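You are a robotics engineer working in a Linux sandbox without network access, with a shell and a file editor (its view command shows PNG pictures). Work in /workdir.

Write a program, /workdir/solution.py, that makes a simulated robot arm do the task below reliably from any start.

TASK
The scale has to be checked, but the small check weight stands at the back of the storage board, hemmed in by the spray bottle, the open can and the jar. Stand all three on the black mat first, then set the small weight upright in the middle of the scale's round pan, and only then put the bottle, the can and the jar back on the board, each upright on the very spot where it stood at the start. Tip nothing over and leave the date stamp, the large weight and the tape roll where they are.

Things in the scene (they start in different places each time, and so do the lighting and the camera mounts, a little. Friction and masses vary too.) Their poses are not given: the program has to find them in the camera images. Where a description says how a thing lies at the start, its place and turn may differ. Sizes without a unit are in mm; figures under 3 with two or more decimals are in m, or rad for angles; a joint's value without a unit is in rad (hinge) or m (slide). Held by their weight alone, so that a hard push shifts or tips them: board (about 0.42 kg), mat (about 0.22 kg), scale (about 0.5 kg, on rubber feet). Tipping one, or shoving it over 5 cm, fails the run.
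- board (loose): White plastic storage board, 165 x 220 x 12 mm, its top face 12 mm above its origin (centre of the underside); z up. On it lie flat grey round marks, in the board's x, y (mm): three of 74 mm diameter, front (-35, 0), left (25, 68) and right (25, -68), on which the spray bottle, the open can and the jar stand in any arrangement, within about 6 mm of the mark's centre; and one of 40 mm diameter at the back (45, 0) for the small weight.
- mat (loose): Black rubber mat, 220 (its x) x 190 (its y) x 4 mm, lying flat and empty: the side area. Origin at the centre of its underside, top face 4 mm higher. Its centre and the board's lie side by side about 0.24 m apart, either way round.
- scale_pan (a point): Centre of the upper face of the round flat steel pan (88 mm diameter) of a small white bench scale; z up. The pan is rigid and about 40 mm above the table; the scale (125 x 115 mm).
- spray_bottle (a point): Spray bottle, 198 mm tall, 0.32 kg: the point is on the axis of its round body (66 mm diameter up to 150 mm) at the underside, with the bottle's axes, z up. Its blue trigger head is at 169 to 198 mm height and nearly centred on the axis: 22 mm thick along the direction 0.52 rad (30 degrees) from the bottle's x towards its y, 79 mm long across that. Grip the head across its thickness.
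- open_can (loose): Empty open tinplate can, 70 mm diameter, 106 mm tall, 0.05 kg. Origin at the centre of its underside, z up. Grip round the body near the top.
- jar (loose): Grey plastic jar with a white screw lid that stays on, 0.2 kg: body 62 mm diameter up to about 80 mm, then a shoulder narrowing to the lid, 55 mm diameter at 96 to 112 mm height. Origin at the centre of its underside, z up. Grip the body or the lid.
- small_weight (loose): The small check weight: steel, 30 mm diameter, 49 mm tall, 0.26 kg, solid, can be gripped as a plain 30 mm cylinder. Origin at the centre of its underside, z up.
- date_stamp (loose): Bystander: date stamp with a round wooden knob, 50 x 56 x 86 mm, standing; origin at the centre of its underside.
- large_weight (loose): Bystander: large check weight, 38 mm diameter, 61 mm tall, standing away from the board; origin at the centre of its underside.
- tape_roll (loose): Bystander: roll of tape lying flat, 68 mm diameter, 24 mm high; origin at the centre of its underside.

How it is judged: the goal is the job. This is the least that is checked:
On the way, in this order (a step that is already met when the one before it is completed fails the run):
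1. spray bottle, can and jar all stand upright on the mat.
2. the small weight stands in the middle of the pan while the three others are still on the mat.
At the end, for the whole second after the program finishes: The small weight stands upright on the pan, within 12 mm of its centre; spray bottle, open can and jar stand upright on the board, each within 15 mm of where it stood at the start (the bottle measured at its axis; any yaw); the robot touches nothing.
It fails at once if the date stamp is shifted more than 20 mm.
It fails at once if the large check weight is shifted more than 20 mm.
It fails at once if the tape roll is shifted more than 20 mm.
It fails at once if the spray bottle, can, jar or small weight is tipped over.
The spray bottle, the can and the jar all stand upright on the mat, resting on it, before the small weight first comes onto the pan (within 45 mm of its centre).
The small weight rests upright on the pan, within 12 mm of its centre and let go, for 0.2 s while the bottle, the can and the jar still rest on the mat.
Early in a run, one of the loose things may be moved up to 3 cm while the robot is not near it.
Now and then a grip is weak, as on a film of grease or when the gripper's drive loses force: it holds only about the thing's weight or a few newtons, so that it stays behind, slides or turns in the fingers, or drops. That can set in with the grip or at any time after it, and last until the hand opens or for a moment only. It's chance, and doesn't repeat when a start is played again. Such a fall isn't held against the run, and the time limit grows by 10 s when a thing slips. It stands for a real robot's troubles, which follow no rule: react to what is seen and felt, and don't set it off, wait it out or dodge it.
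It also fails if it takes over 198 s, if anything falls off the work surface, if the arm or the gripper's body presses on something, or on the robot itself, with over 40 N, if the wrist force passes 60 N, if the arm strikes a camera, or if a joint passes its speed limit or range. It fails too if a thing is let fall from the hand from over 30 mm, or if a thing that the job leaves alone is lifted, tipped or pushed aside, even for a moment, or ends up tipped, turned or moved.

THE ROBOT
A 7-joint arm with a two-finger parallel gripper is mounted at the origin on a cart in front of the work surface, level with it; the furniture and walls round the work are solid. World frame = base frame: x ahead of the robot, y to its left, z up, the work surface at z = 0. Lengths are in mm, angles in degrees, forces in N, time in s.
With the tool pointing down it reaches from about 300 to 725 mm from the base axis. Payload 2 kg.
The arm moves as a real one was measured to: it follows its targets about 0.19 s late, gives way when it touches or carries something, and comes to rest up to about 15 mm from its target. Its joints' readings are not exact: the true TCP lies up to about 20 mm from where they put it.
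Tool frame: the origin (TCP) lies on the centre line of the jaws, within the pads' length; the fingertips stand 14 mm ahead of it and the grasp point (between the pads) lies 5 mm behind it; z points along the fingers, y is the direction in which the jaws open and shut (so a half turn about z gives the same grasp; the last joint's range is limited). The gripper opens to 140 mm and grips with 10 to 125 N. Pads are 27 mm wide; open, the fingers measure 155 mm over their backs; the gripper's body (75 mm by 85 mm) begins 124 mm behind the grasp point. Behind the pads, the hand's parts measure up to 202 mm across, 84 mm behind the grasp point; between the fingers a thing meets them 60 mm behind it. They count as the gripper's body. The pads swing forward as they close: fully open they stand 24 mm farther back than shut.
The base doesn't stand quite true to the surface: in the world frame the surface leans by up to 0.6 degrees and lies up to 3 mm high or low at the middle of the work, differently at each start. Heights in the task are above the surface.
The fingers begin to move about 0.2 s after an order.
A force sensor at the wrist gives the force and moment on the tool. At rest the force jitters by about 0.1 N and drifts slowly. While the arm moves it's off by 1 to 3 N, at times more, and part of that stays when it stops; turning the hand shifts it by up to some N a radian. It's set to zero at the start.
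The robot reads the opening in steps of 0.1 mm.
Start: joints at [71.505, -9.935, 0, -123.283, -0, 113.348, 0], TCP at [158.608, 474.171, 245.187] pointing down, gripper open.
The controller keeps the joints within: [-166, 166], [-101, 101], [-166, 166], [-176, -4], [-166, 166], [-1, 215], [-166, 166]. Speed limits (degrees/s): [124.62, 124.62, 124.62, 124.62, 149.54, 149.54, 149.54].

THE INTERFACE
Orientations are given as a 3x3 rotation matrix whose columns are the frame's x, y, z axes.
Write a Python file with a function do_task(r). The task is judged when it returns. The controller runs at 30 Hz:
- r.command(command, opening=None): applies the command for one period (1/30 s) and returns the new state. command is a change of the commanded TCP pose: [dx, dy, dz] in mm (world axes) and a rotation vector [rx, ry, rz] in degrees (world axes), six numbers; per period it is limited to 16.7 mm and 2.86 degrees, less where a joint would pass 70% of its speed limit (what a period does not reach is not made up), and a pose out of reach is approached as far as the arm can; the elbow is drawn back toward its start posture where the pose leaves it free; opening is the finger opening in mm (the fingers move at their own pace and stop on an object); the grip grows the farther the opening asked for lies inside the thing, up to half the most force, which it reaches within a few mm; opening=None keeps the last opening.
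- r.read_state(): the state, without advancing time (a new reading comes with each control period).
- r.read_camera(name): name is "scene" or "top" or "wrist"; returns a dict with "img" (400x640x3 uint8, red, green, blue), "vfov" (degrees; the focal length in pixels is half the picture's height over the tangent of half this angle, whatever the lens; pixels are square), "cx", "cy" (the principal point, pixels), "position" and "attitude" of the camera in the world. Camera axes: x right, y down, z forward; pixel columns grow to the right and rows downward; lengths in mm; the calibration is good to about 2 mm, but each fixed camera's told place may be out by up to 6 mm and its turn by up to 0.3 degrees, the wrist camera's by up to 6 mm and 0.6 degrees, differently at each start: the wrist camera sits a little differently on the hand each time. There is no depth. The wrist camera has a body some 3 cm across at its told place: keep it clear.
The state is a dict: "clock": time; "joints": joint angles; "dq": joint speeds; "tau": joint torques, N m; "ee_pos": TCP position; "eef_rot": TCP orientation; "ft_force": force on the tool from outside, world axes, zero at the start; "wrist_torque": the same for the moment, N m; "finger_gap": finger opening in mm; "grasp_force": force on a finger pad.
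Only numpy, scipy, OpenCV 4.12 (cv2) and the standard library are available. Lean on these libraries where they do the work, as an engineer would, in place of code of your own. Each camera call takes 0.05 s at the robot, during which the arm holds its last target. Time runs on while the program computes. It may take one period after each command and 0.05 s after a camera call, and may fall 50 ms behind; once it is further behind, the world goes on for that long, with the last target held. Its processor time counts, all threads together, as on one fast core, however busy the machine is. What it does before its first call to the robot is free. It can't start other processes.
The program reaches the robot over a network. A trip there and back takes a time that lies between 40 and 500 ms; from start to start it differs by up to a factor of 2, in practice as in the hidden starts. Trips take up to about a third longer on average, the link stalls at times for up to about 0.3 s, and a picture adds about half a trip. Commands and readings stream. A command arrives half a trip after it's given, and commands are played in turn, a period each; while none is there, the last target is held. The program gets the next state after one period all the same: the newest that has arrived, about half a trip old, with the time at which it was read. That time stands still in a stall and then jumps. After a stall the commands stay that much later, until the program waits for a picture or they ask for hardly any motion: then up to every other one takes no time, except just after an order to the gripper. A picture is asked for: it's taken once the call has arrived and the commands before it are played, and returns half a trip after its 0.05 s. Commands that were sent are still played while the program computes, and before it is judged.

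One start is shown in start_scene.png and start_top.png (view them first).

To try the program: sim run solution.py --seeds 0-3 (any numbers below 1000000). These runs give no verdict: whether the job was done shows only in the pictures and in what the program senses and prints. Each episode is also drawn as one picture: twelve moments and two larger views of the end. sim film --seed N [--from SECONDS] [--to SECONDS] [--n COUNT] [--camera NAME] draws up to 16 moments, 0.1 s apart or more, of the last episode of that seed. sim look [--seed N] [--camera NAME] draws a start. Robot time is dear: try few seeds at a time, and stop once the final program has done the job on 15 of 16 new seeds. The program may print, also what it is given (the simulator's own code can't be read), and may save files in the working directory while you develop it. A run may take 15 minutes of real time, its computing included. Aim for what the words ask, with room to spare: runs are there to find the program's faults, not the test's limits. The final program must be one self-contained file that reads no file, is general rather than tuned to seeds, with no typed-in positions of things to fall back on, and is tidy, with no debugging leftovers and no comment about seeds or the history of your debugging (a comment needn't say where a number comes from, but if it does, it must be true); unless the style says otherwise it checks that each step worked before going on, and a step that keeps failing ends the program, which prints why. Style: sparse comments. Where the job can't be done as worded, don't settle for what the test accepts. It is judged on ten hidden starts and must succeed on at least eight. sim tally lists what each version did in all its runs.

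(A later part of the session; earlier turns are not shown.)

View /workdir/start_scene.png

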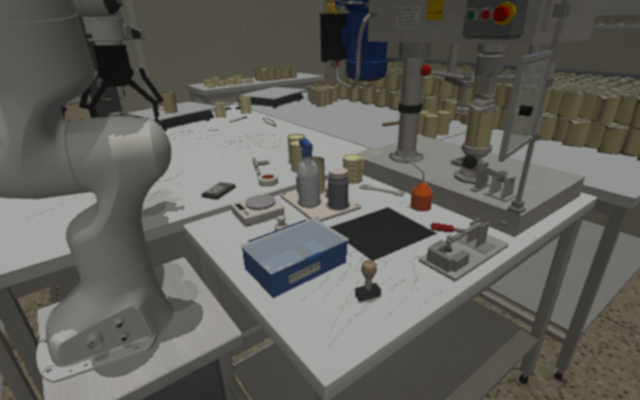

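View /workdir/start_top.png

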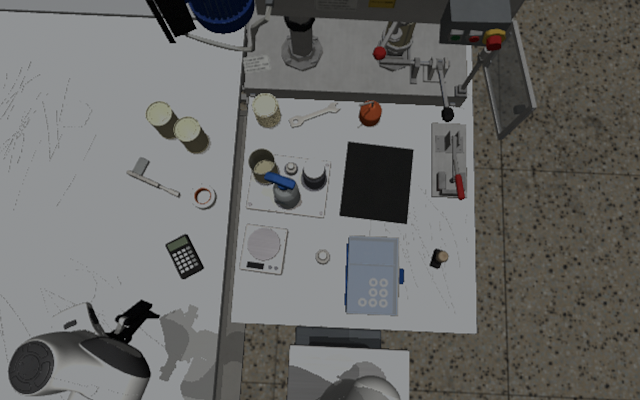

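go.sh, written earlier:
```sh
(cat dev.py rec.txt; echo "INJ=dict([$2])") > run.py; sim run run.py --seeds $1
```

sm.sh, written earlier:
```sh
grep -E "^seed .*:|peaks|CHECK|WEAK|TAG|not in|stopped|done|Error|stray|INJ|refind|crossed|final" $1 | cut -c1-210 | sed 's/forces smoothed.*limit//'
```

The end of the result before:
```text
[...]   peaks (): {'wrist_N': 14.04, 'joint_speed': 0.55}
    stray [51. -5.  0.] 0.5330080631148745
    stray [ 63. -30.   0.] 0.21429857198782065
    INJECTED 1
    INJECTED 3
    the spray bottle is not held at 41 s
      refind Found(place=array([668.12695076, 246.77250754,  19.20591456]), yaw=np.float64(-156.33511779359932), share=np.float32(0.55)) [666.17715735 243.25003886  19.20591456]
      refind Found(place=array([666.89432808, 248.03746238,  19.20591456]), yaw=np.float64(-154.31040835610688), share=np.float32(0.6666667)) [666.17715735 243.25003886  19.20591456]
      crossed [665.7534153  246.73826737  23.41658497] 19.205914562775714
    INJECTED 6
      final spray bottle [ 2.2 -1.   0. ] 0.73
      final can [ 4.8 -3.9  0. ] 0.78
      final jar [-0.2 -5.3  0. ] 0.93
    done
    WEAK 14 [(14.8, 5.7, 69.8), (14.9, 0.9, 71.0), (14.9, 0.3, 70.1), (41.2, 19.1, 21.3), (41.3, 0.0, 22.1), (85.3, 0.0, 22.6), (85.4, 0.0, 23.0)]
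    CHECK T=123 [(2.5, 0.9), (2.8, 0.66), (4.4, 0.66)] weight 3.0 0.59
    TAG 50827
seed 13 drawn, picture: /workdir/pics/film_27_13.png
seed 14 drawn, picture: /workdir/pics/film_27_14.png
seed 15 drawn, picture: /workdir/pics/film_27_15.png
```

```bash
cd /workdir; sh go.sh 0 "(4,140)," > o6.txt; sh sm.sh o6.txt; grep -E "path|see small|result small" o6.txt | sed -n 7,20p; grep -v '#DBG' dev.py > solution.py; cat solution.py
```

```text
seed 0: ran (66.94 s, 1.71 s of it while the program computed)
  peaks (): {'wrist_N': 7.69, 'joint_speed': 0.38}
    stray [52.  3.  0.] 0.5402562777614948
    stray [ 62. -24.   0.] 0.17059719747981247
    INJECTED 4
    the small weight is not held at 58 s
      refind Found(place=array([ 471.88315625, -115.18486224,   72.30267363]), yaw=np.float64(0.0), share=np.float64(0.3784160680042785)) [464.8557844  -75.84124843  12.30267363]
      refind Found(place=array([489.0659481 , -72.05153224,  12.30267363]), yaw=np.float64(0.0), share=np.float64(0.2963550451855479)) [464.8557844  -75.84124843  12.30267363]
      crossed [443.78205996 -87.1964015  156.79139264] 12.30267362546657
    stopped: the small weight slipped and is not to be seen standing
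    WEAK 6 [(57.6, 8.0, 30.1), (57.7, 0.0, 31.0), (57.7, 0.0, 31.0), (57.7, 0.0, 31.0), (57.8, 0.0, 25.1), (57.8, 0.0, 18.9)]
    CHECK T=62 [(0.0, 0.0), (25.1, 1.0), (11.4, 0.26)] weight 21.8 0.15
    TAG 73573
seed 0 drawn, picture: /workdir/pics/film_28_0.png
      path 112.0 [[671.0, 169.0], [502.0, 55.0], [484.0, 24.0], [421.0, -241.0]]
      see small weight [675.7 176.4  24.3] moved [4.3 7.9 0. ] 0 0.66 50.9
      result small weight [254.3 417.9 -28. ]
      path 112.0 [[676.0, 176.0], [502.0, 55.0], [484.0, 24.0], [421.0, -241.0]]
from collections import namedtuple
from dataclasses import dataclass, replace

import cv2
import numpy as np
from scipy import ndimage, optimize
from scipy.sparse.csgraph import dijkstra
from scipy.spatial.transform import Rotation

BOARD_TOP, MAT_TOP, PAN_TOP = 12.0, 4.0, 40.0
RATE = 30
REACH = 695.0
TRAVEL = 255.0        # TCP height at which the fingers clear the bottle
OVER_CLUTTER = 100.0  # height of the small weight's underside on its way to the scale
CARRY_SPEED = 150.0
FIRM = 15.0           # N on a pad, below which a grip is taken anew
SURE = 0.3            # least share of an outline that must be found
XY, XYZ, YAW = (0, 1), (0, 1, 2), (3,)
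UP = np.array([0.0, 0.0, 1.0])

Found = namedtuple("Found", "place yaw share")


class Failure(Exception):
    pass


class Slip(Exception):
    pass


def bearing(v):
    return np.degrees(np.arctan2(v[1], v[0]))


def heading(deg):
    a = np.radians(deg)
    return np.stack([np.cos(a), np.sin(a)], -1)


def turn(deg):
    return Rotation.from_euler("z", deg, degrees=True).as_matrix()


def unit(v):
    return v / np.maximum(np.linalg.norm(v, axis=-1, keepdims=True), 1e-9)


def outward(p):
    return unit(p * [1, 1, 0])


def grid(xs, ys, zs):
    return np.stack(np.meshgrid(xs, ys, zs, indexing="ij"), -1).reshape(-1, 3)


def around(p, span, step):
    d = np.arange(-span, span + 0.1, step)
    return p + grid(d, d, [0.0])


# ---------------------------------------------------------------- vision

def ring(radius, height, n=72):
    """Outline: points, and their outward directions."""
    out = np.c_[heading(np.arange(n) * 360 / n), np.zeros(n)]
    return out * radius + UP * height, out


def rectangle(length, width, height, n=20):
    pts, out = [], []
    for k in range(4):
        a, b = (length, width) if k % 2 == 0 else (width, length)
        side = np.c_[np.full(n, a / 2), np.linspace(-0.42, 0.42, n) * b, np.full(n, height)]
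        pts.append(side @ turn(90 * k).T)
        out.append(np.tile(turn(90 * k)[:, 0], (n, 1)))
    return np.vstack(pts), np.vstack(out)


def turned(outline, yaw):
    return tuple(a @ turn(yaw).T for a in outline)


class View:
    def __init__(self, shot):
        self.pos, self.rot = np.array(shot["position"]), np.array(shot["attitude"])
        self.rgb = cv2.GaussianBlur(shot["img"].astype(np.float32), (0, 0), 0.6)
        self.f = self.rgb.shape[0] / 2 / np.tan(np.radians(shot["vfov"] / 2))
        self.centre = np.array([shot["cx"], shot["cy"]])
        self.grey = self.rgb.mean(2)
        self.light = 128 * (self.grey / 128) ** 2.2
        red, green, blue = cv2.split(self.rgb)
        self.blue = (blue - red) / (blue + red + 20)
        self.yellow = ((red + green) / 2 - blue) / (self.grey + 15)
        log = np.log(self.rgb + 15)
        shade = log.mean(2, keepdims=True)
        self.tone = shade + 2.5 * cv2.GaussianBlur(log - shade, (0, 0), 0.8)
        # Edge direction as a doubled angle, its strength saturated so that shade matters little.
        gx, gy = (cv2.Sobel(self.tone, -1, *d, scale=1 / 8) for d in ((1, 0), (0, 1)))
        size = np.sqrt((gx * gx + gy * gy).sum(2)) + 1e-6
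        edge = np.dstack([(gx * gx - gy * gy).sum(2), (2 * gx * gy).sum(2)])
        self.edge = cv2.GaussianBlur(edge / (size * (size + 0.025))[..., None], (0, 0), 0.8)

    def project(self, p):
        q = (p - self.pos) @ self.rot
        return self.centre + self.f * q[..., :2] / q[..., 2:]

    def on_plane(self, uv, z):
        ray = np.c_[(uv - self.centre) / self.f, np.ones(len(uv))] @ self.rot.T
        return self.pos + ray * (z - self.pos[2]) / ray[:, 2:]

    def sample(self, image, uv):
        return cv2.remap(image, uv.astype(np.float32), None, cv2.INTER_LINEAR)

    def normals(self, pts, out):
        along = unit(self.project(pts + np.cross(UP, out)) - self.project(pts))
        return along[:, ::-1] * [-1, 1]

    def match(self, outline, places):
        """How well the picture's edges follow the outline at each place, -1 to 1."""
        pts, out = outline
        n = self.normals(pts + places.mean(0), out)
        edge = self.sample(self.edge, self.project(places[:, None] + pts))
        return (edge[..., 0] * (n[:, 0] ** 2 - n[:, 1] ** 2)
                + edge[..., 1] * 2 * n[:, 0] * n[:, 1]).mean(1)

    def mean(self, image, pts, places):
        return self.sample(image, self.project(places[:, None] + pts)).mean(1)

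    def edges(self, image, uv, n, sign, reach):
        """The steepest step along each normal (sign 1: brighter outside, -1: darker, 0: any colour)."""
        t = np.arange(-reach - 1, reach + 1.01, 0.25)
        slope = ndimage.gaussian_filter1d(
            self.sample(image, uv[:, None] + t[:, None] * n[:, None]), 2, axis=1, order=1) * 4
        slope = slope * sign if sign else np.linalg.norm(slope, axis=2)
        peak = np.zeros_like(slope)
        mid = slope[:, 1:-1]
        peak[:, 1:-1] = mid * (mid > slope[:, :-2]) * (mid >= slope[:, 2:])
        k = (peak * np.exp(-0.5 * (t / reach) ** 2)).argmax(1).clip(1, len(t) - 2)
        a, b, c = (slope[np.arange(len(k)), k + d] for d in (-1, 0, 1))
        shift = t[k] + 0.25 * np.clip((a - c) / np.minimum(2 * (a - 2 * b + c), -1e-9), -1, 1)
        return uv + n * shift[:, None], peak[np.arange(len(k)), k]

    def fit(self, outline, place, image, sign, faint, free=XY, yaw=0.0):
        """Refine the free ones of x, y, z, yaw."""
        pose, free = np.array([*place, yaw], float), list(free)
        for reach in (4, 2, 2):
            pts, out = turned(outline, pose[3])
            n = self.normals(pts + pose[:3], out)
            seen, strength = self.edges(image, self.project(pts + pose[:3]), n, sign, reach)
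            weight = np.clip(strength / faint - 0.5, 0, 1)

            def misfit(step):
                p = pose.copy()
                p[free] += step
                return ((self.project(outline[0] @ turn(p[3]).T + p[:3]) - seen) * n).sum(1)

            step = optimize.least_squares(
                lambda s: np.r_[weight * misfit(s), 0.01 * s], np.zeros(len(free)),
                loss="cauchy", f_scale=reach / 5, max_nfev=12).x
            share = (weight * (abs(misfit(step)) < 1)).mean()
            pose[free] += step
        return Found(pose[:3], pose[3], share)


def disc(radius, height):
    return np.vstack([ring(radius * k, height, 12)[0] for k in (0.45, 0.85)])


def foot(view, places, radius, n=40):
    """The part of a cylinder's bottom edge that the camera can see."""
    pts, out = ring(radius, 0, n)
    facing = out @ outward(view.pos - places.mean(0)) >= 0
    return pts[facing], out[facing]


def join(*outlines):
    return tuple(np.vstack(parts) for parts in zip(*outlines))


def find_fingers(view, tcp, yaw):
    """Where the picture shows the TCP, from the tips of the fully open fingers."""
    pts, out = [], []
    for side in (-1, 1):
        pts += [(x, 70 * side, 0) for x in np.linspace(-10, 10, 9)]
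        pts += [(-13.5, y * side, 0) for y in np.linspace(72.3, 74.3, 5)]
        out += [(0, -side, 0)] * 9 + [(-1, 0, 0)] * 5
    outline = np.array(pts) - UP * tip_lead(140), np.array(out, float)
    pts, out = turned(outline, yaw)
    places = around(tcp, 10, 1)
    step = view.mean(view.grey, pts + 3 * out, places) - view.mean(view.grey, pts - 2.5 * out, places)
    return view.fit(outline, places[step.argmax()], view.light, 1, 3, XYZ + YAW, yaw)


def find_mat(view, places, yaws, free=XY):
    outline = rectangle(220, 190, MAT_TOP)
    inside = grid(np.linspace(-95, 95, 5), np.linspace(-80, 80, 5), [MAT_TOP])
    places = places[np.argsort(view.mean(view.grey, inside, places))[:600]]
    scores = np.array([view.match(turned(outline, a), places) for a in yaws])
    i, j = np.unravel_index(scores.argmax(), scores.shape)
    return view.fit(outline, places[j], view.light, 1, 3, free + YAW, yaws[i])


def find_pan(view, places, free=XY):
    beside = np.sort(view.sample(view.grey, view.project(places[:, None] + ring(60, 33, 36)[0])))
    display = 1 - beside[:, 1] / (beside[:, 18] + 5)
    score = view.match(ring(44, PAN_TOP, 48), places) + 0.4 * np.minimum(display, 0.6)
    score -= view.mean(view.blue, disc(44, PAN_TOP), places).clip(0.06)
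    return view.fit(ring(44, PAN_TOP), places[score.argmax()], view.tone, 0, 0.015, free)


def find_can(view, places, free=XY):
    tint = view.mean(view.yellow, disc(33, 106), places) - np.median(view.yellow[::8, ::8])
    score = view.match(join(ring(34, 106, 40), foot(view, places, 35)), places)
    score += 3 * np.minimum(tint, 0.12)
    return view.fit(ring(33.5, 106), places[score.argmax()], view.grey, 1, 2, free)


def find_jar(view, places, free=XY):
    lid = view.mean(view.grey, disc(27, 112), places)
    body = view.mean(view.grey, foot(view, places, 30)[0] + 70 * UP, places)
    score = view.match(join(ring(26.7, 112, 40), foot(view, places, 31, 20)), places)
    score += 0.7 * (lid - body) / (lid + 20)
    return view.fit(ring(26.7, 112), places[score.argmax()], view.grey, -1, 1.2, free)


def find_weight(view, places, free=XY):
    top = join(ring(14.6, 34, 36), ring(8.5, 47, 24))
    score = view.match(join(top, foot(view, places, 15, 24)), places)
    seen = view.fit(top, places[score.argmax()], view.tone, 0, 0.015, free)
    return seen._replace(share=score.max())


def find_bottle(view, places, free=XY):
    """By the blue head. The yaw is that of its long side."""
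    labels = cv2.connectedComponents((view.blue > 0.2).astype(np.uint8))[1]
    level, blobs = places[:, 2].mean(), []
    for k in np.flatnonzero(np.bincount(labels.ravel())[1:] > 60) + 1:
        pts = view.on_plane(np.argwhere(labels == k)[:, ::-1], level + 186)[:, :2]
        spread, axes = np.linalg.eigh(np.cov(pts.T))
        width, length = np.sqrt(12 * abs(spread))
        away = np.linalg.norm(places[:, :2] - pts.mean(0), axis=1).min()
        blobs.append((abs(length - 79) + abs(width - 27) + away, *pts.mean(0), bearing(axes[:, 1])))
    if not blobs or min(blobs)[0] > 45:
        return Found(places.mean(0), 0.0, 0.0)
    _, x, y, yaw = min(blobs)
    place = np.array([x, y, level])
    pts, out = rectangle(73, 22, 189)
    facing = (((view.pos - place) @ turn(yaw) - pts) * out).sum(1) > 0
    pts[facing, 2] = 181
    off_collar = abs(pts[:, 0]) > 16
    return view.fit((pts[off_collar], out[off_collar]), place, view.blue, -1, 0.02, free + YAW, yaw)


# ---------------------------------------------------------------- arm

def tip_lead(gap):
    """How far the fingertips stand ahead of the TCP; the pads swing on 100 mm links."""
    return 100 * np.sqrt(1 - (gap / 200 - 0.049) ** 2) - 85.9


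def elbow_angle(p):
    """Bend of the elbow with the tool pointing down at p."""
    wrist = np.hypot(np.hypot(p[:, 0], p[:, 1]) - 88, p[:, 2])
    return np.degrees(np.arccos(np.clip((wrist ** 2 - 327 ** 2 - 393 ** 2) / (2 * 327 * 393), -1, 1)))


class Arm:
    """Keeps the tool pointing down; a pose is x, y, z and yaw."""
    FRICTION = 4.0   # mm by which the arm stops short of its target
    STIFFNESS = 0.45  # N/mm

    def __init__(self, robot):
        self.robot = robot
        self.state = robot.read_state()
        self.target = np.r_[self.pos, bearing(self.rot[:, 0])]
        self.trips = []
        self.mount = np.zeros(3), np.eye(3)
        self.mount_share = 0.0
        self.least_gap = None

    @property
    def pos(self):
        return np.array(self.state["ee_pos"])

    @property
    def rot(self):
        return np.array(self.state["eef_rot"])

    def step(self, pose=None, opening=None):
        pose = self.target if pose is None else np.array(pose)
        d = pose - self.target
        self.state = self.robot.command([d[0], d[1], d[2], 0, 0, d[3]], opening)
        self.target = pose
        if self.least_gap is not None and self.state["finger_gap"] < self.least_gap:
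            self.least_gap = None
            raise Slip

    def hold(self, seconds, opening=None):
        for _ in range(round(seconds * RATE)):
            self.step(opening=opening)

    def move(self, poses, speed=300.0, ramp=0.5, opening=None):
        """Run through the poses, with the corners and both ends rounded off."""
        corners = np.vstack([self.target, poses])
        poses = np.linspace(corners[:-1], corners[1:], 8, axis=1).reshape(-1, 4)
        legs = np.diff(poses, axis=0)
        times = np.max([np.linalg.norm(legs[:, :3], axis=1) / speed, abs(legs[:, 3]) / 65,
                        abs(np.diff(elbow_angle(poses))) / 60], 0)
        times = np.r_[0, np.cumsum(times + 1e-6)] * RATE
        window = np.hanning(round(ramp * RATE) + 2)[1:-1]
        ticks = np.arange(2 - len(window), times[-1] + len(window))
        path = [np.convolve(np.interp(ticks, times, c), window / window.sum(), "valid") for c in poses.T]
        for pose in np.transpose(path):
            self.step(pose, opening)

    def settle(self):
        """Wait until the readings show the arm at rest after the last command."""
        self.hold(np.median(self.trips) + 0.3)
        for _ in range(RATE):
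            if abs(np.array(self.state["dq"])[[1, 3, 5]]).max() < 1.5:
                break
            self.step()

    def lift_force(self):
        forces = []
        for _ in range(4):
            self.step()
            forces.append(self.state["ft_force"][2])
        return np.mean(forces)

    def trim(self, point, goal, tolerance, height_tolerance):
        """Bring a point of the tool to the goal against the joints' friction."""
        for tries_left in (3, 2, 1, 0):
            self.settle()
            error = goal - (self.pos + self.rot @ point)
            error[:2] *= np.linalg.norm(error[:2]) > tolerance
            error[2] *= abs(error[2]) > height_tolerance
< truncated lines 357-472 >
...  load: float
    place: np.ndarray = None
    yaw: float = 0.0

    def seen_at(self, seen):
        self.place = seen.place
        self.yaw += (seen.yaw - self.yaw + 90) % 180 - 90

    @property
    def grip_height(self):
        return self.height - self.overlap + tip_lead(self.width)


class Job:
    def __init__(self, robot):
        self.arm = Arm(robot)
        self.bottle = Thing("spray bottle", find_bottle, 37, 42, 198, 22, 24, 64, 3.1)
        self.can = Thing("can", find_can, 35, 35, 106, 70, 20, 100, 0.5)
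        self.jar = Thing("jar", find_jar, 31, 31, 112, 55, 19, 88, 2.0)
        self.weight = Thing("small weight", find_weight, 15, 15, 49, 30, 30, 64, 2.5)
        self.three = [self.bottle, self.can, self.jar]
        self.first_seen = {}
        self.suspects = []

    def others(self, thing):
        return [t for t in self.three + [self.weight] + self.suspects if t is not thing]

    def find_three(self, view, places):
        found = {}
        for thing in self.three:
            seen = thing.find(view, places)
            if seen.share < SURE:
                raise Failure(f"the {thing.name} is not to be seen on the board")
            found[thing] = seen
            gap = distance(places, seen.place)
            places = places[(gap > 60) & (gap < 180)]
        return found

    def survey(self):
        arm = self.arm
        top = arm.look("top")
        arm.look(calibrate=True)
        mat = find_mat(top, grid(np.arange(400, 750, 5), np.arange(-350, 400, 5), [0]), np.arange(-24, 25, 3))
        sides = np.vstack([around(mat.place + [0, 240 * k, BOARD_TOP], 130, 4) for k in (-1, 1)])
        at_start = self.find_three(top, sides)
        self.at_start = {thing: seen.place for thing, seen in at_start.items()}
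        board = np.mean(list(self.at_start.values()), 0)
        places = grid(np.arange(250, 560, 3), np.arange(-380, 380, 3), [0])
        pan = find_pan(top, places[(distance(places, board) > 130) & (distance(places, mat.place) > 140)])
        if min(mat.share, pan.share) < SURE:
            raise Failure("the mat or the scale is not to be seen")

        # From straight above, an error in the hand's tilt does not show as one of height.
        views = {}
        for name, p in sorted({"mat": mat.place, "board": board}.items(), key=lambda item: -item[1][1]):
            arm.move([p[0] + 10, p[1], TRAVEL + 15, 0], 350, 0.7)
            arm.hold(0.5)
            views[name] = arm.look(calibrate=arm.mount_share < 0.9)
        if arm.mount_share < 0.7:
            raise Failure("the wrist camera does not show the fingertips")
        self.mat = find_mat(views["mat"], around(mat.place, 60, 5), mat.yaw + np.arange(-12, 13, 3), XYZ)
        if self.mat.share < SURE:
            raise Failure("the wrist camera does not show the mat")
        self.table = self.mat.place[2]
        level = UP * self.table
        for thing, seen in self.find_three(views["board"], around(board + level, 130, 3)).items():
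            thing.seen_at(seen)
        self.pan = pan.place + np.median([t.place - self.at_start[t] for t in self.three], 0)

        front, *back = sorted(self.three, key=lambda t: t.place[0])
        near, far = sorted(back, key=lambda t: distance(t.place, self.mat.place))
        self.order = [near, front, far]
        self.side = np.sign(self.mat.place[1] - front.place[1])
        self.board_yaw = bearing((near.place - far.place) * self.side) - 90
        self.board = np.mean([t.place for t in self.three], 0) - turn(self.board_yaw) @ [5, 0, 0]

        # The weight is not always on its mark, and the bottle may hide the mark.
        self.weight.place = self.board + turn(self.board_yaw) @ [45, 0, 0]
        places = self.board_places()
        places = places[np.min([distance(places, t.place) - t.radius for t in self.three], 0) > 17]
        near_mark = distance(places, self.weight.place) < 32
        for zone in (near_mark, ~near_mark):
            seen = find_weight(views["board"], places[zone])
            if seen.share > 0.34 and distance(seen.place, self.weight.place) > 12:
                self.suspects.append(replace(self.weight, place=seen.place))

    def board_places(self):
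        return self.board + grid(np.arange(-72, 73, 2), np.arange(-100, 101, 2), [0]) @ turn(self.board_yaw).T

    def overview(self, height):
        self.hover(self.board, self.table + height, 0, 140)
        return self.arm.look()

    def mat_spot(self, thing):
        """The first to come goes farthest, so that nothing is carried over another thing."""
        back_row = max(self.first_seen.get(t, t.place)[0] for t in self.three)
        deepest = np.clip(back_row + 12 - self.mat.place[0], 15, 45)  # a machine overhangs the back
        x, y = [(deepest, 0), (-60, 50), (-60, -50)][self.order.index(thing)]
        spot = self.mat.place + turn(self.mat.yaw) @ [x, y * self.side, MAT_TOP]
        spot[:2] *= min(1, REACH / np.linalg.norm(spot[:2]))
        return spot

    def level_at(self, p):
        for centre, yaw, half, top in ((self.board, self.board_yaw, (90, 118), BOARD_TOP),
                                       (self.mat.place, self.mat.yaw, (118, 103), MAT_TOP)):
            if (abs((p - centre) @ turn(yaw))[:2] < half).all():
                return self.table + top
        return self.table + PAN_TOP * (distance(p, self.pan) < 45)

    def hover(self, xy, z, yaw, opening):
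        """Take the empty hand there, over the top of everything."""
        arm, high = self.arm, max(self.table + TRAVEL, z)
        goal = [*xy[:2], z, yaw]
        if distance(arm.target[:2], xy[:2]) < 15 and abs(arm.target[3] - yaw) < 10:
            arm.move(goal, opening=opening)
        else:
            x, y, _, a = arm.target
            arm.move([[x, y, high, a], [*xy[:2], high, yaw], goal], opening=opening)
        arm.hold(0.4)

    def inspect(self, thing, yaw):
        """Measure the thing from close above it, and with it whatever may have been moved."""
        for rise in (50, 85, 120):
            self.hover(thing.place, thing.place[2] + thing.height + rise, yaw, thing.opening)
            view = self.arm.look()
            seen = thing.find(view, around(thing.place, 42, 2))
            if seen.share >= SURE:
                thing.seen_at(seen)
                self.first_seen.setdefault(thing, thing.place)
                self.track_mat(view)
                if thing is self.weight and distance(thing.place, self.pan) < 50 and not self.track_pan(view):
                    continue
                return
        raise Failure(f"the {thing.name} is not to be seen standing where it should be")

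    def track_mat(self, view):
        seen = find_mat(view, around(self.mat.place, 36, 4), self.mat.yaw + np.arange(-9, 10, 3))
        from_above = distance(view.pos, seen.place) < 150
        if seen.share > 0.45 and (from_above or distance(seen.place, self.mat.place) > 13):
            self.mat = seen

    def track_pan(self, view):
        seen = find_pan(view, around(self.pan, 46, 2))
        if seen.share >= SURE:
            self.pan = seen.place
        return seen.share >= SURE

    def plan(self, thing, goal):
        """The way for the thing's underside as poses, low so that a slip does no harm."""
        others = self.others(thing)
        if thing is self.weight and distance(thing.place, goal) > 50:
            heights, reach, least_x = [self.table + OVER_CLUTTER], 65, 300
        else:
            heights = [max(thing.place[2], goal[2]) + thing.overlap + 4]
            reach, least_x = thing.radius + 18, min(self.board[0], self.mat.place[0]) - 75
        tops = [t.place[2] + t.height + 15 for t in others]
        for z in heights + sorted(top for top in tops if top > heights[0]):
            discs = [(t.place, reach + t.radius + 25 * (t is self.bottle and thing is self.weight))
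                     for t, top in zip(others, tops) if top > z]
            path = route(thing.place, goal, discs, least_x)
            if path is not None:
                break
        if thing is self.bottle:
            first = last = thing.yaw
        else:
            first, last = choose_yaws(path, thing.place[2] + thing.height - thing.overlap, thing.opening, others)
        return np.c_[path, np.full(len(path), z), first + (last - first) * progress(path)]

    def grip(self, thing, yaw):
        """Returns where the middle of the thing's underside is in the tool frame."""
        arm = self.arm
        goal = thing.place + UP * thing.grip_height
        x, y, z = goal + 1.5 * outward(goal) + UP
        arm.move([[x, y, arm.target[2] - 10, yaw], [x, y, z, yaw]], 110, 0.6)
        if arm.trim(np.zeros(3), goal, 3.0, 3.0) > 8:
            raise Slip
        gap = arm.fingers(thing.width - 12)
        if not thing.width - 5 < gap < thing.width + 4.5 or arm.state["grasp_force"] < FIRM:
            raise Slip
        arm.least_gap = thing.width - 6
        return (thing.place - arm.pos) @ arm.rot * [1, 0, 1]

    def carry(self, thing, held, path, goal):
        arm = self.arm
        sag = thing.load / arm.STIFFNESS

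        def pose(p, yaw):
            return np.r_[p - turn(yaw) @ (held * [1, -1, -1]) + UP * sag, yaw]

        poses = np.array([pose(p[:3] + arm.FRICTION * UP, p[3]) for p in path])
        standing = arm.target
        trial = min(poses[0, 2], standing[2] + sag + thing.overlap + 12)
        arm.move([*standing[:2], trial, standing[3]], 120, 0.4)
        arm.settle()
        if arm.state["grasp_force"] < FIRM:
            arm.move(standing - [0, 0, 5, 0], 100, 0.4)
            arm.settle()
            raise Slip

        yaw = path[-1, 3]
        way = np.r_[unit(path[-1, :2] - path[-2, :2]), 0]
        sideways = way - outward(goal) * (way @ outward(goal))
        lead = 3 * outward(goal) - 4 * sideways  # the arm falls short outward and overshoots sideways
        poses[0, :2] = standing[:2]
        poses[-1, :3] += lead
        if thing is self.weight:
            arm.move(np.vstack([poses, pose(goal + lead + 25 * UP, yaw)]), CARRY_SPEED, 0.6)
            arm.hold(0.4)
            self.track_pan(arm.look())
            goal = self.pan + UP * PAN_TOP
        else:
            arm.move(np.vstack([poses, poses[-1] - [0, 0, 10, 0]]), CARRY_SPEED, 0.6)
        arm.move(pose(goal + lead + 8 * UP, yaw), 70, 0.35)
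        return goal

    def set_down(self, thing, held, goal, tolerance):
        """Lower the thing until the wrist feels that it stands."""
        arm = self.arm
        arm.trim(held, goal + 10 * UP - 3 * outward(goal), tolerance, 12)  # it drifts outward on the way down
        hanging = arm.lift_force()
        drop = (arm.pos + arm.rot @ held - goal)[2] + thing.load / arm.STIFFNESS + 7
        for _ in range(4):
            arm.move(arm.target - [0, 0, drop, 0], 45, 0.3)
            arm.settle()
            if arm.lift_force() - hanging > thing.load + 0.8:
                break
            drop = 6
        thing.place = np.r_[(arm.pos + arm.rot @ held)[:2], goal[2]]

    def recover(self, thing):
        """Let go, and find the thing again from two sides: it may have landed on something."""
        arm = self.arm
        arm.fingers(thing.opening)
        near, high = np.r_[thing.place[:2], self.level_at(thing.place)], self.table + TRAVEL
        levels = [0, 30, 60] if thing is self.weight else [0]
        rays = []
        for back in (80, -10):
            self.hover(near - [back, 0, 0], high, arm.target[3], 140)
            view = arm.look()
            seen = max((thing.find(view, around(near + UP * z, 70, 2)) for z in levels), key=lambda f: f.share)
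            rays.append((view.pos, unit(seen.place + UP * thing.height - view.pos)))
        across = [np.eye(3) - np.outer(d, d) for _, d in rays]
        place = np.linalg.solve(sum(across), sum(m @ p for m, (p, _) in zip(across, rays))) - UP * thing.height
        if distance(place, near) > 110 or not -20 < place[2] - self.table < 100:
            raise Failure(f"the {thing.name} slipped and is not to be seen standing")
        if thing is not self.weight or place[2] < self.level_at(place) + 15:
            place[2] = self.level_at(place)
        thing.seen_at(seen._replace(place=place))

    def transfer(self, thing, spot, tolerance):
        """Take the thing to spot(), until it is seen to stand there."""
        arm = self.arm
        self.inspect(thing, self.plan(thing, spot())[0, 3])
        for _ in range(5):
            if distance(thing.place, spot()) < tolerance:
                return
            path = self.plan(thing, spot())
            if abs(path[0, 3] - arm.target[3]) > 20:
                self.inspect(thing, path[0, 3])
                path = self.plan(thing, spot())
            held = None
            try:
                held = self.grip(thing, path[0, 3])
                goal = self.carry(thing, held, path, spot())
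                self.set_down(thing, held, goal, tolerance / 3)
            except Slip:
                arm.least_gap = None
                print(f"the {thing.name} is not held at {arm.state['clock']:.0f} s")
                if held is not None:
                    thing.place = arm.pos + arm.rot @ held
                self.recover(thing)
                self.inspect(thing, self.plan(thing, spot())[0, 3])
            else:
                arm.least_gap = None
                for opening in np.linspace(thing.width - 5, thing.width + 8, 20):  # slowly, or it rocks
                    arm.step(opening=opening)
                arm.fingers(thing.opening)
                self.inspect(thing, arm.target[3])
        if distance(thing.place, spot()) >= tolerance:
            raise Failure(f"the {thing.name} could not be brought to its place")

    def start_spot(self, thing):
        """Where the thing was first seen up close, unless it had been moved since the start."""
        shift = np.median([self.first_seen[t] - self.at_start[t] for t in self.three], 0)
        spot = self.at_start[thing] + shift
        return spot if distance(spot, self.first_seen[thing]) > 9 else self.first_seen[thing]

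    def run(self):
        self.survey()
        for thing in self.order:
            self.transfer(thing, lambda: self.mat_spot(thing), 16)
        if self.suspects:
            self.suspects = []
            self.weight.seen_at(find_weight(self.overview(130), self.board_places()))
        self.transfer(self.weight, lambda: self.pan + UP * PAN_TOP, 6)
        for thing in reversed(self.order):
            self.transfer(thing, lambda: self.start_spot(thing), 8)
        view = self.overview(TRAVEL + 15)
        for thing in self.three:
            seen = thing.find(view, around(thing.place, 30, 2))
            if seen.share < SURE or distance(seen.place, self.start_spot(thing)) > 11:
                self.transfer(thing, lambda: self.start_spot(thing), 9)


def do_task(r):
    job = Job(r)
    try:
        job.run()
        print("done")
    except Failure as why:
        print("stopped:", why)
```

```bash
cd /workdir; python3 -c "
import cv2,numpy as np
i=cv2.imread('pics/film_28_0.png')
cv2.imwrite('m.png',cv2.resize(i[760:1030,790:1090],None,fx=3,fy=3,interpolation=cv2.INTER_CUBIC))"; grep -h yaws o3.txt o5.txt | awk '{print $4}' | sort -n | head -8 | xargs;  grep -h lifted o5.txt | head -12
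```

View /workdir/m.png

```text
16.0 16.0 16.0 17.0 17.0 18.0 18.0 19.0
      lifted [ 3.8  1.2 -2.6] [ 0.2  0.3 -2.2]
      lifted [ 6.   1.4 -2. ] [ 0.4  0.  -2.9]
      lifted [ 6.3 -1.5 -1.9] [ 0.3  0.6 -0.2]
      lifted [ 6.  -1.5 -1.8] [ 0.4  0.3 -0.5]
      lifted [  4.    1.7 -53. ] [ 0.6  0.2 -2.4]
      lifted [ 8.5 -2.7 -4.9] [ 0.1  0.2 -0.9]
      lifted [ 2.1 -0.4 -4. ] [ 0.5  0.3 -3. ]
      lifted [ 6.2 -6.1 -5.5] [ 0.1  0.2 -2. ]
      lifted [ 5.   0.8 -2. ] [-0.1  0.1 -0.3]
      lifted [ 5.2  3.3 -2. ] [ 0.4  0.3 -3.4]
      lifted [ 6.8  2.  -0.8] [ 0.1  0.2 -0.3]
      lifted [ 5.9  2.6 -0.8] [-0.  -0.  -1.7]
```

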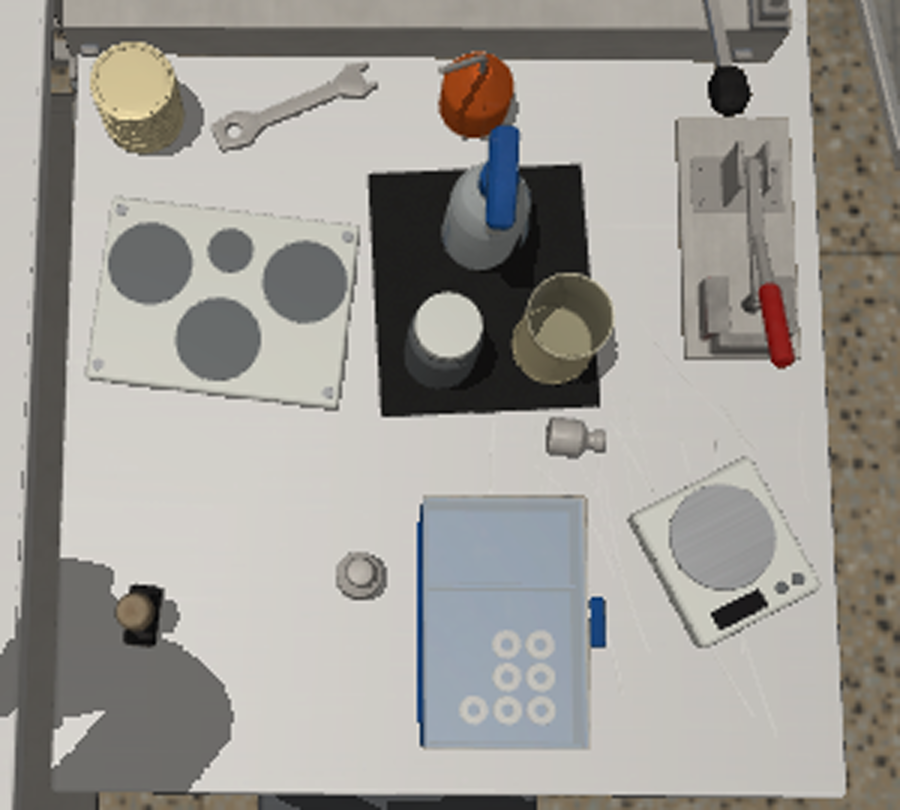

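```bash
cd /workdir; python3 - <<'E'
s=open('dev.py').read()
def rep(a,b):
    global s
    assert s.count(a)>=1,a
    s=s.replace(a,b)
s='''"""Clear the board onto the mat, put the check weight on the scale, and put the rest back.

Lengths are in mm and angles in degrees. The top camera gives the layout. Everything that is
gripped is then measured with the wrist camera, in the frame of the arm's own readings.
"""
'''+s
for n in ('pan','can','jar','weight','bottle'): rep(f"def find_{n}(view, places, free=XY)",f"def find_{n}(view, places)")
rep("0.015, free)","0.015)");rep("view.grey, 1, 2, free)","view.grey, 1, 2)");rep("-1, 1.2, free)","-1, 1.2)");rep("0.02, free + YAW, yaw)","0.02, XY + YAW, yaw)")
rep("CARRY_SPEED = 150.0\n","")
rep("25 * UP, yaw)]), CARRY_SPEED, 0.6)","25 * UP, yaw)]), 200, 0.6)")
rep("[0, 0, 10, 0]]), CARRY_SPEED, 0.6)","[0, 0, 10, 0]]), 150, 0.6)")
rep('''        trial = min(poses[0, 2], standing[2] + sag + thing.overlap + 12)
        arm.move([*standing[:2], trial, standing[3]], 120, 0.4)
''','''        # Just high enough for a thing that stays behind to leave the fingers.
        arm.move(standing + [0, 0, sag + thing.overlap + 12, 0], 120, 0.4)
''')
rep("as poses, low so that a slip does no harm.","as poses, low so that a slip is a short fall.")
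rep("        arm.trim(held, goal + 10 * UP - 3 * outward(goal), tolerance, 12)  # it drifts outward on the way down\n",
    "        # The arm drifts outward on the way down.\n        arm.trim(held, goal + 10 * UP - 3 * outward(goal), tolerance, 12)\n")
rep("FRICTION = 4.0   #","FRICTION = 4.0    #")
rep("    pass\n\n\nclass Slip(Exception):\n    pass",'    """The job cannot go on."""\n\n\nclass Slip(Exception):\n    """The thing is not, or no longer, firmly in the hand."""')
rep('''        for _ in range(5):
            print('  result', thing.name, (thing.place - spot()).round(1))  #DBG
            if distance(thing.place, spot()) < tolerance:
                return
''','''        for _ in range(5):
            print('  result', thing.name, (thing.place - spot()).round(1))  #DBG
            if distance(thing.place, spot()) < tolerance:
                break
''')
rep('''        if distance(thing.place, spot()) >= tolerance:
            raise Failure(f"the {thing.name} could not be brought to its place")
''','''        miss = distance(thing.place, spot())
        if miss >= tolerance:
            raise Failure(f"the {thing.name} could not be brought to its place")
        print(f"{arm.state['clock']:.0f} s: the {thing.name} stands {miss:.1f} mm from its place")
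''')
rep('''print(f"the {thing.name} is not held at {arm.state['clock']:.0f} s")''','''print(f"{arm.state['clock']:.0f} s: the {thing.name} is not held")''')
rep('''        self.suspects = []

    def others''','''        self.suspects = []  # other places where the small weight may stand

    def others''')
rep("    load: float\n","    load: float     # N\n")
open('dev.py','w').write(s)
E
grep -v '#DBG' dev.py > solution.py; awk 'length>110' solution.py; sim run solution.py --seeds 1000-1007 > f1.txt; cat > fs.py <<'E'
import re,sys
for b in ('\n'+open(sys.argv[1]).read()).split('\nseed ')[1:]:
    if 'drawn' in b.split('\n')[0]: print(b.split('\n')[0]);continue
    print(b.split('\n')[0][:150],re.findall(r"'wrist_N.*",b),'\n    ',' '.join(f'{t}s:{n[-3:]}={e}' for t,n,e in re.findall(r'(\d+) s: the (.*) stands ([\d.]+)',b)),[l.strip() for l in b.split('\n')[3:] if 'stands' not in l and l.strip()])
E
python3 fs.py f1.txt
```

```text
            first, last = choose_yaws(path, thing.place[2] + thing.height - thing.overlap, thing.opening, others)
            seen = max((thing.find(view, around(near + UP * z, 70, 2)) for z in levels), key=lambda f: f.share)
        place = np.linalg.solve(sum(across), sum(m @ p for m, (p, _) in zip(across, rays))) - UP * thing.height
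1000: ran (112.37 s, 1.4 s of it while the program computed) ["'wrist_N': 10.48, 'joint_speed': 0.64}"] 
     19s:can=9.1 33s:jar=1.2 47s:tle=7.9 64s:ght=3.8 80s:tle=6.8 95s:jar=2.2 109s:can=4.4 ['done']
1001: ran (114.51 s, 1.28 s of it while the program computed) ["'wrist_N': 10.11, 'joint_speed': 0.63}"] 
     20s:tle=8.0 34s:jar=1.3 50s:can=2.6 67s:ght=1.0 83s:can=2.9 98s:jar=3.3 111s:tle=4.1 ['done']
1002: ran (110.19 s, 1.13 s of it while the program computed) ["'wrist_N': 8.19, 'joint_speed': 0.36}"] 
     19s:can=3.8 33s:jar=4.4 47s:tle=3.8 62s:ght=1.2 77s:tle=3.2 92s:jar=1.7 107s:can=3.5 ['done']
1003: ran (111.31 s, 1.47 s of it while the program computed) ["'wrist_N': 10.07, 'joint_speed': 0.6}"] 
     20s:tle=8.0 36s:jar=11.3 50s:can=5.1 65s:ght=1.3 80s:can=6.2 95s:jar=2.8 108s:tle=2.2 ['done']
1004: ran (110.27 s, 1.37 s of it while the program computed) ["'wrist_N': 9.69, 'joint_speed': 0.56}"] 
     19s:jar=4.4 33s:can=4.1 48s:tle=3.5 65s:ght=2.2 79s:tle=5.4 93s:can=4.8 106s:jar=6.5 ['done']
1005: ran (116.81 s, 1.39 s of it while the program computed) ["'wrist_N': 8.2, 'joint_speed': 0.64}"] 
     20s:tle=11.9 35s:jar=8.2 49s:can=7.3 68s:ght=2.6 82s:can=7.7 98s:jar=3.0 111s:tle=1.4 115s:can=8.2 ['done']
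1006: ran (111.02 s, 1.33 s of it while the program computed) ["'wrist_N': 9.29, 'joint_speed': 0.53}"] 
     18s:tle=3.8 34s:jar=11.1 48s:can=5.4 64s:ght=3.5 79s:can=2.8 94s:jar=0.8 108s:tle=2.2 ['done']
1007: ran (108.74 s, 1.42 s of it while the program computed) ["'wrist_N': 9.88, 'joint_speed': 0.53}"] 
     19s:tle=2.8 33s:jar=12.2 47s:can=3.0 64s:ght=0.6 77s:can=3.9 92s:jar=1.4 106s:tle=2.8 ['done']
1000 drawn, picture: /workdir/pics/film_36_1000.png
1001 drawn, picture: /workdir/pics/film_36_1001.png
1002 drawn, picture: /workdir/pics/film_36_1002.png
1003 drawn, picture: /workdir/pics/film_36_1003.png
1004 drawn, picture: /workdir/pics/film_36_1004.png
1005 drawn, picture: /workdir/pics/film_36_1005.png
1006 drawn, picture: /workdir/pics/film_36_1006.png
1007 drawn, picture: /workdir/pics/film_36_1007.png
```

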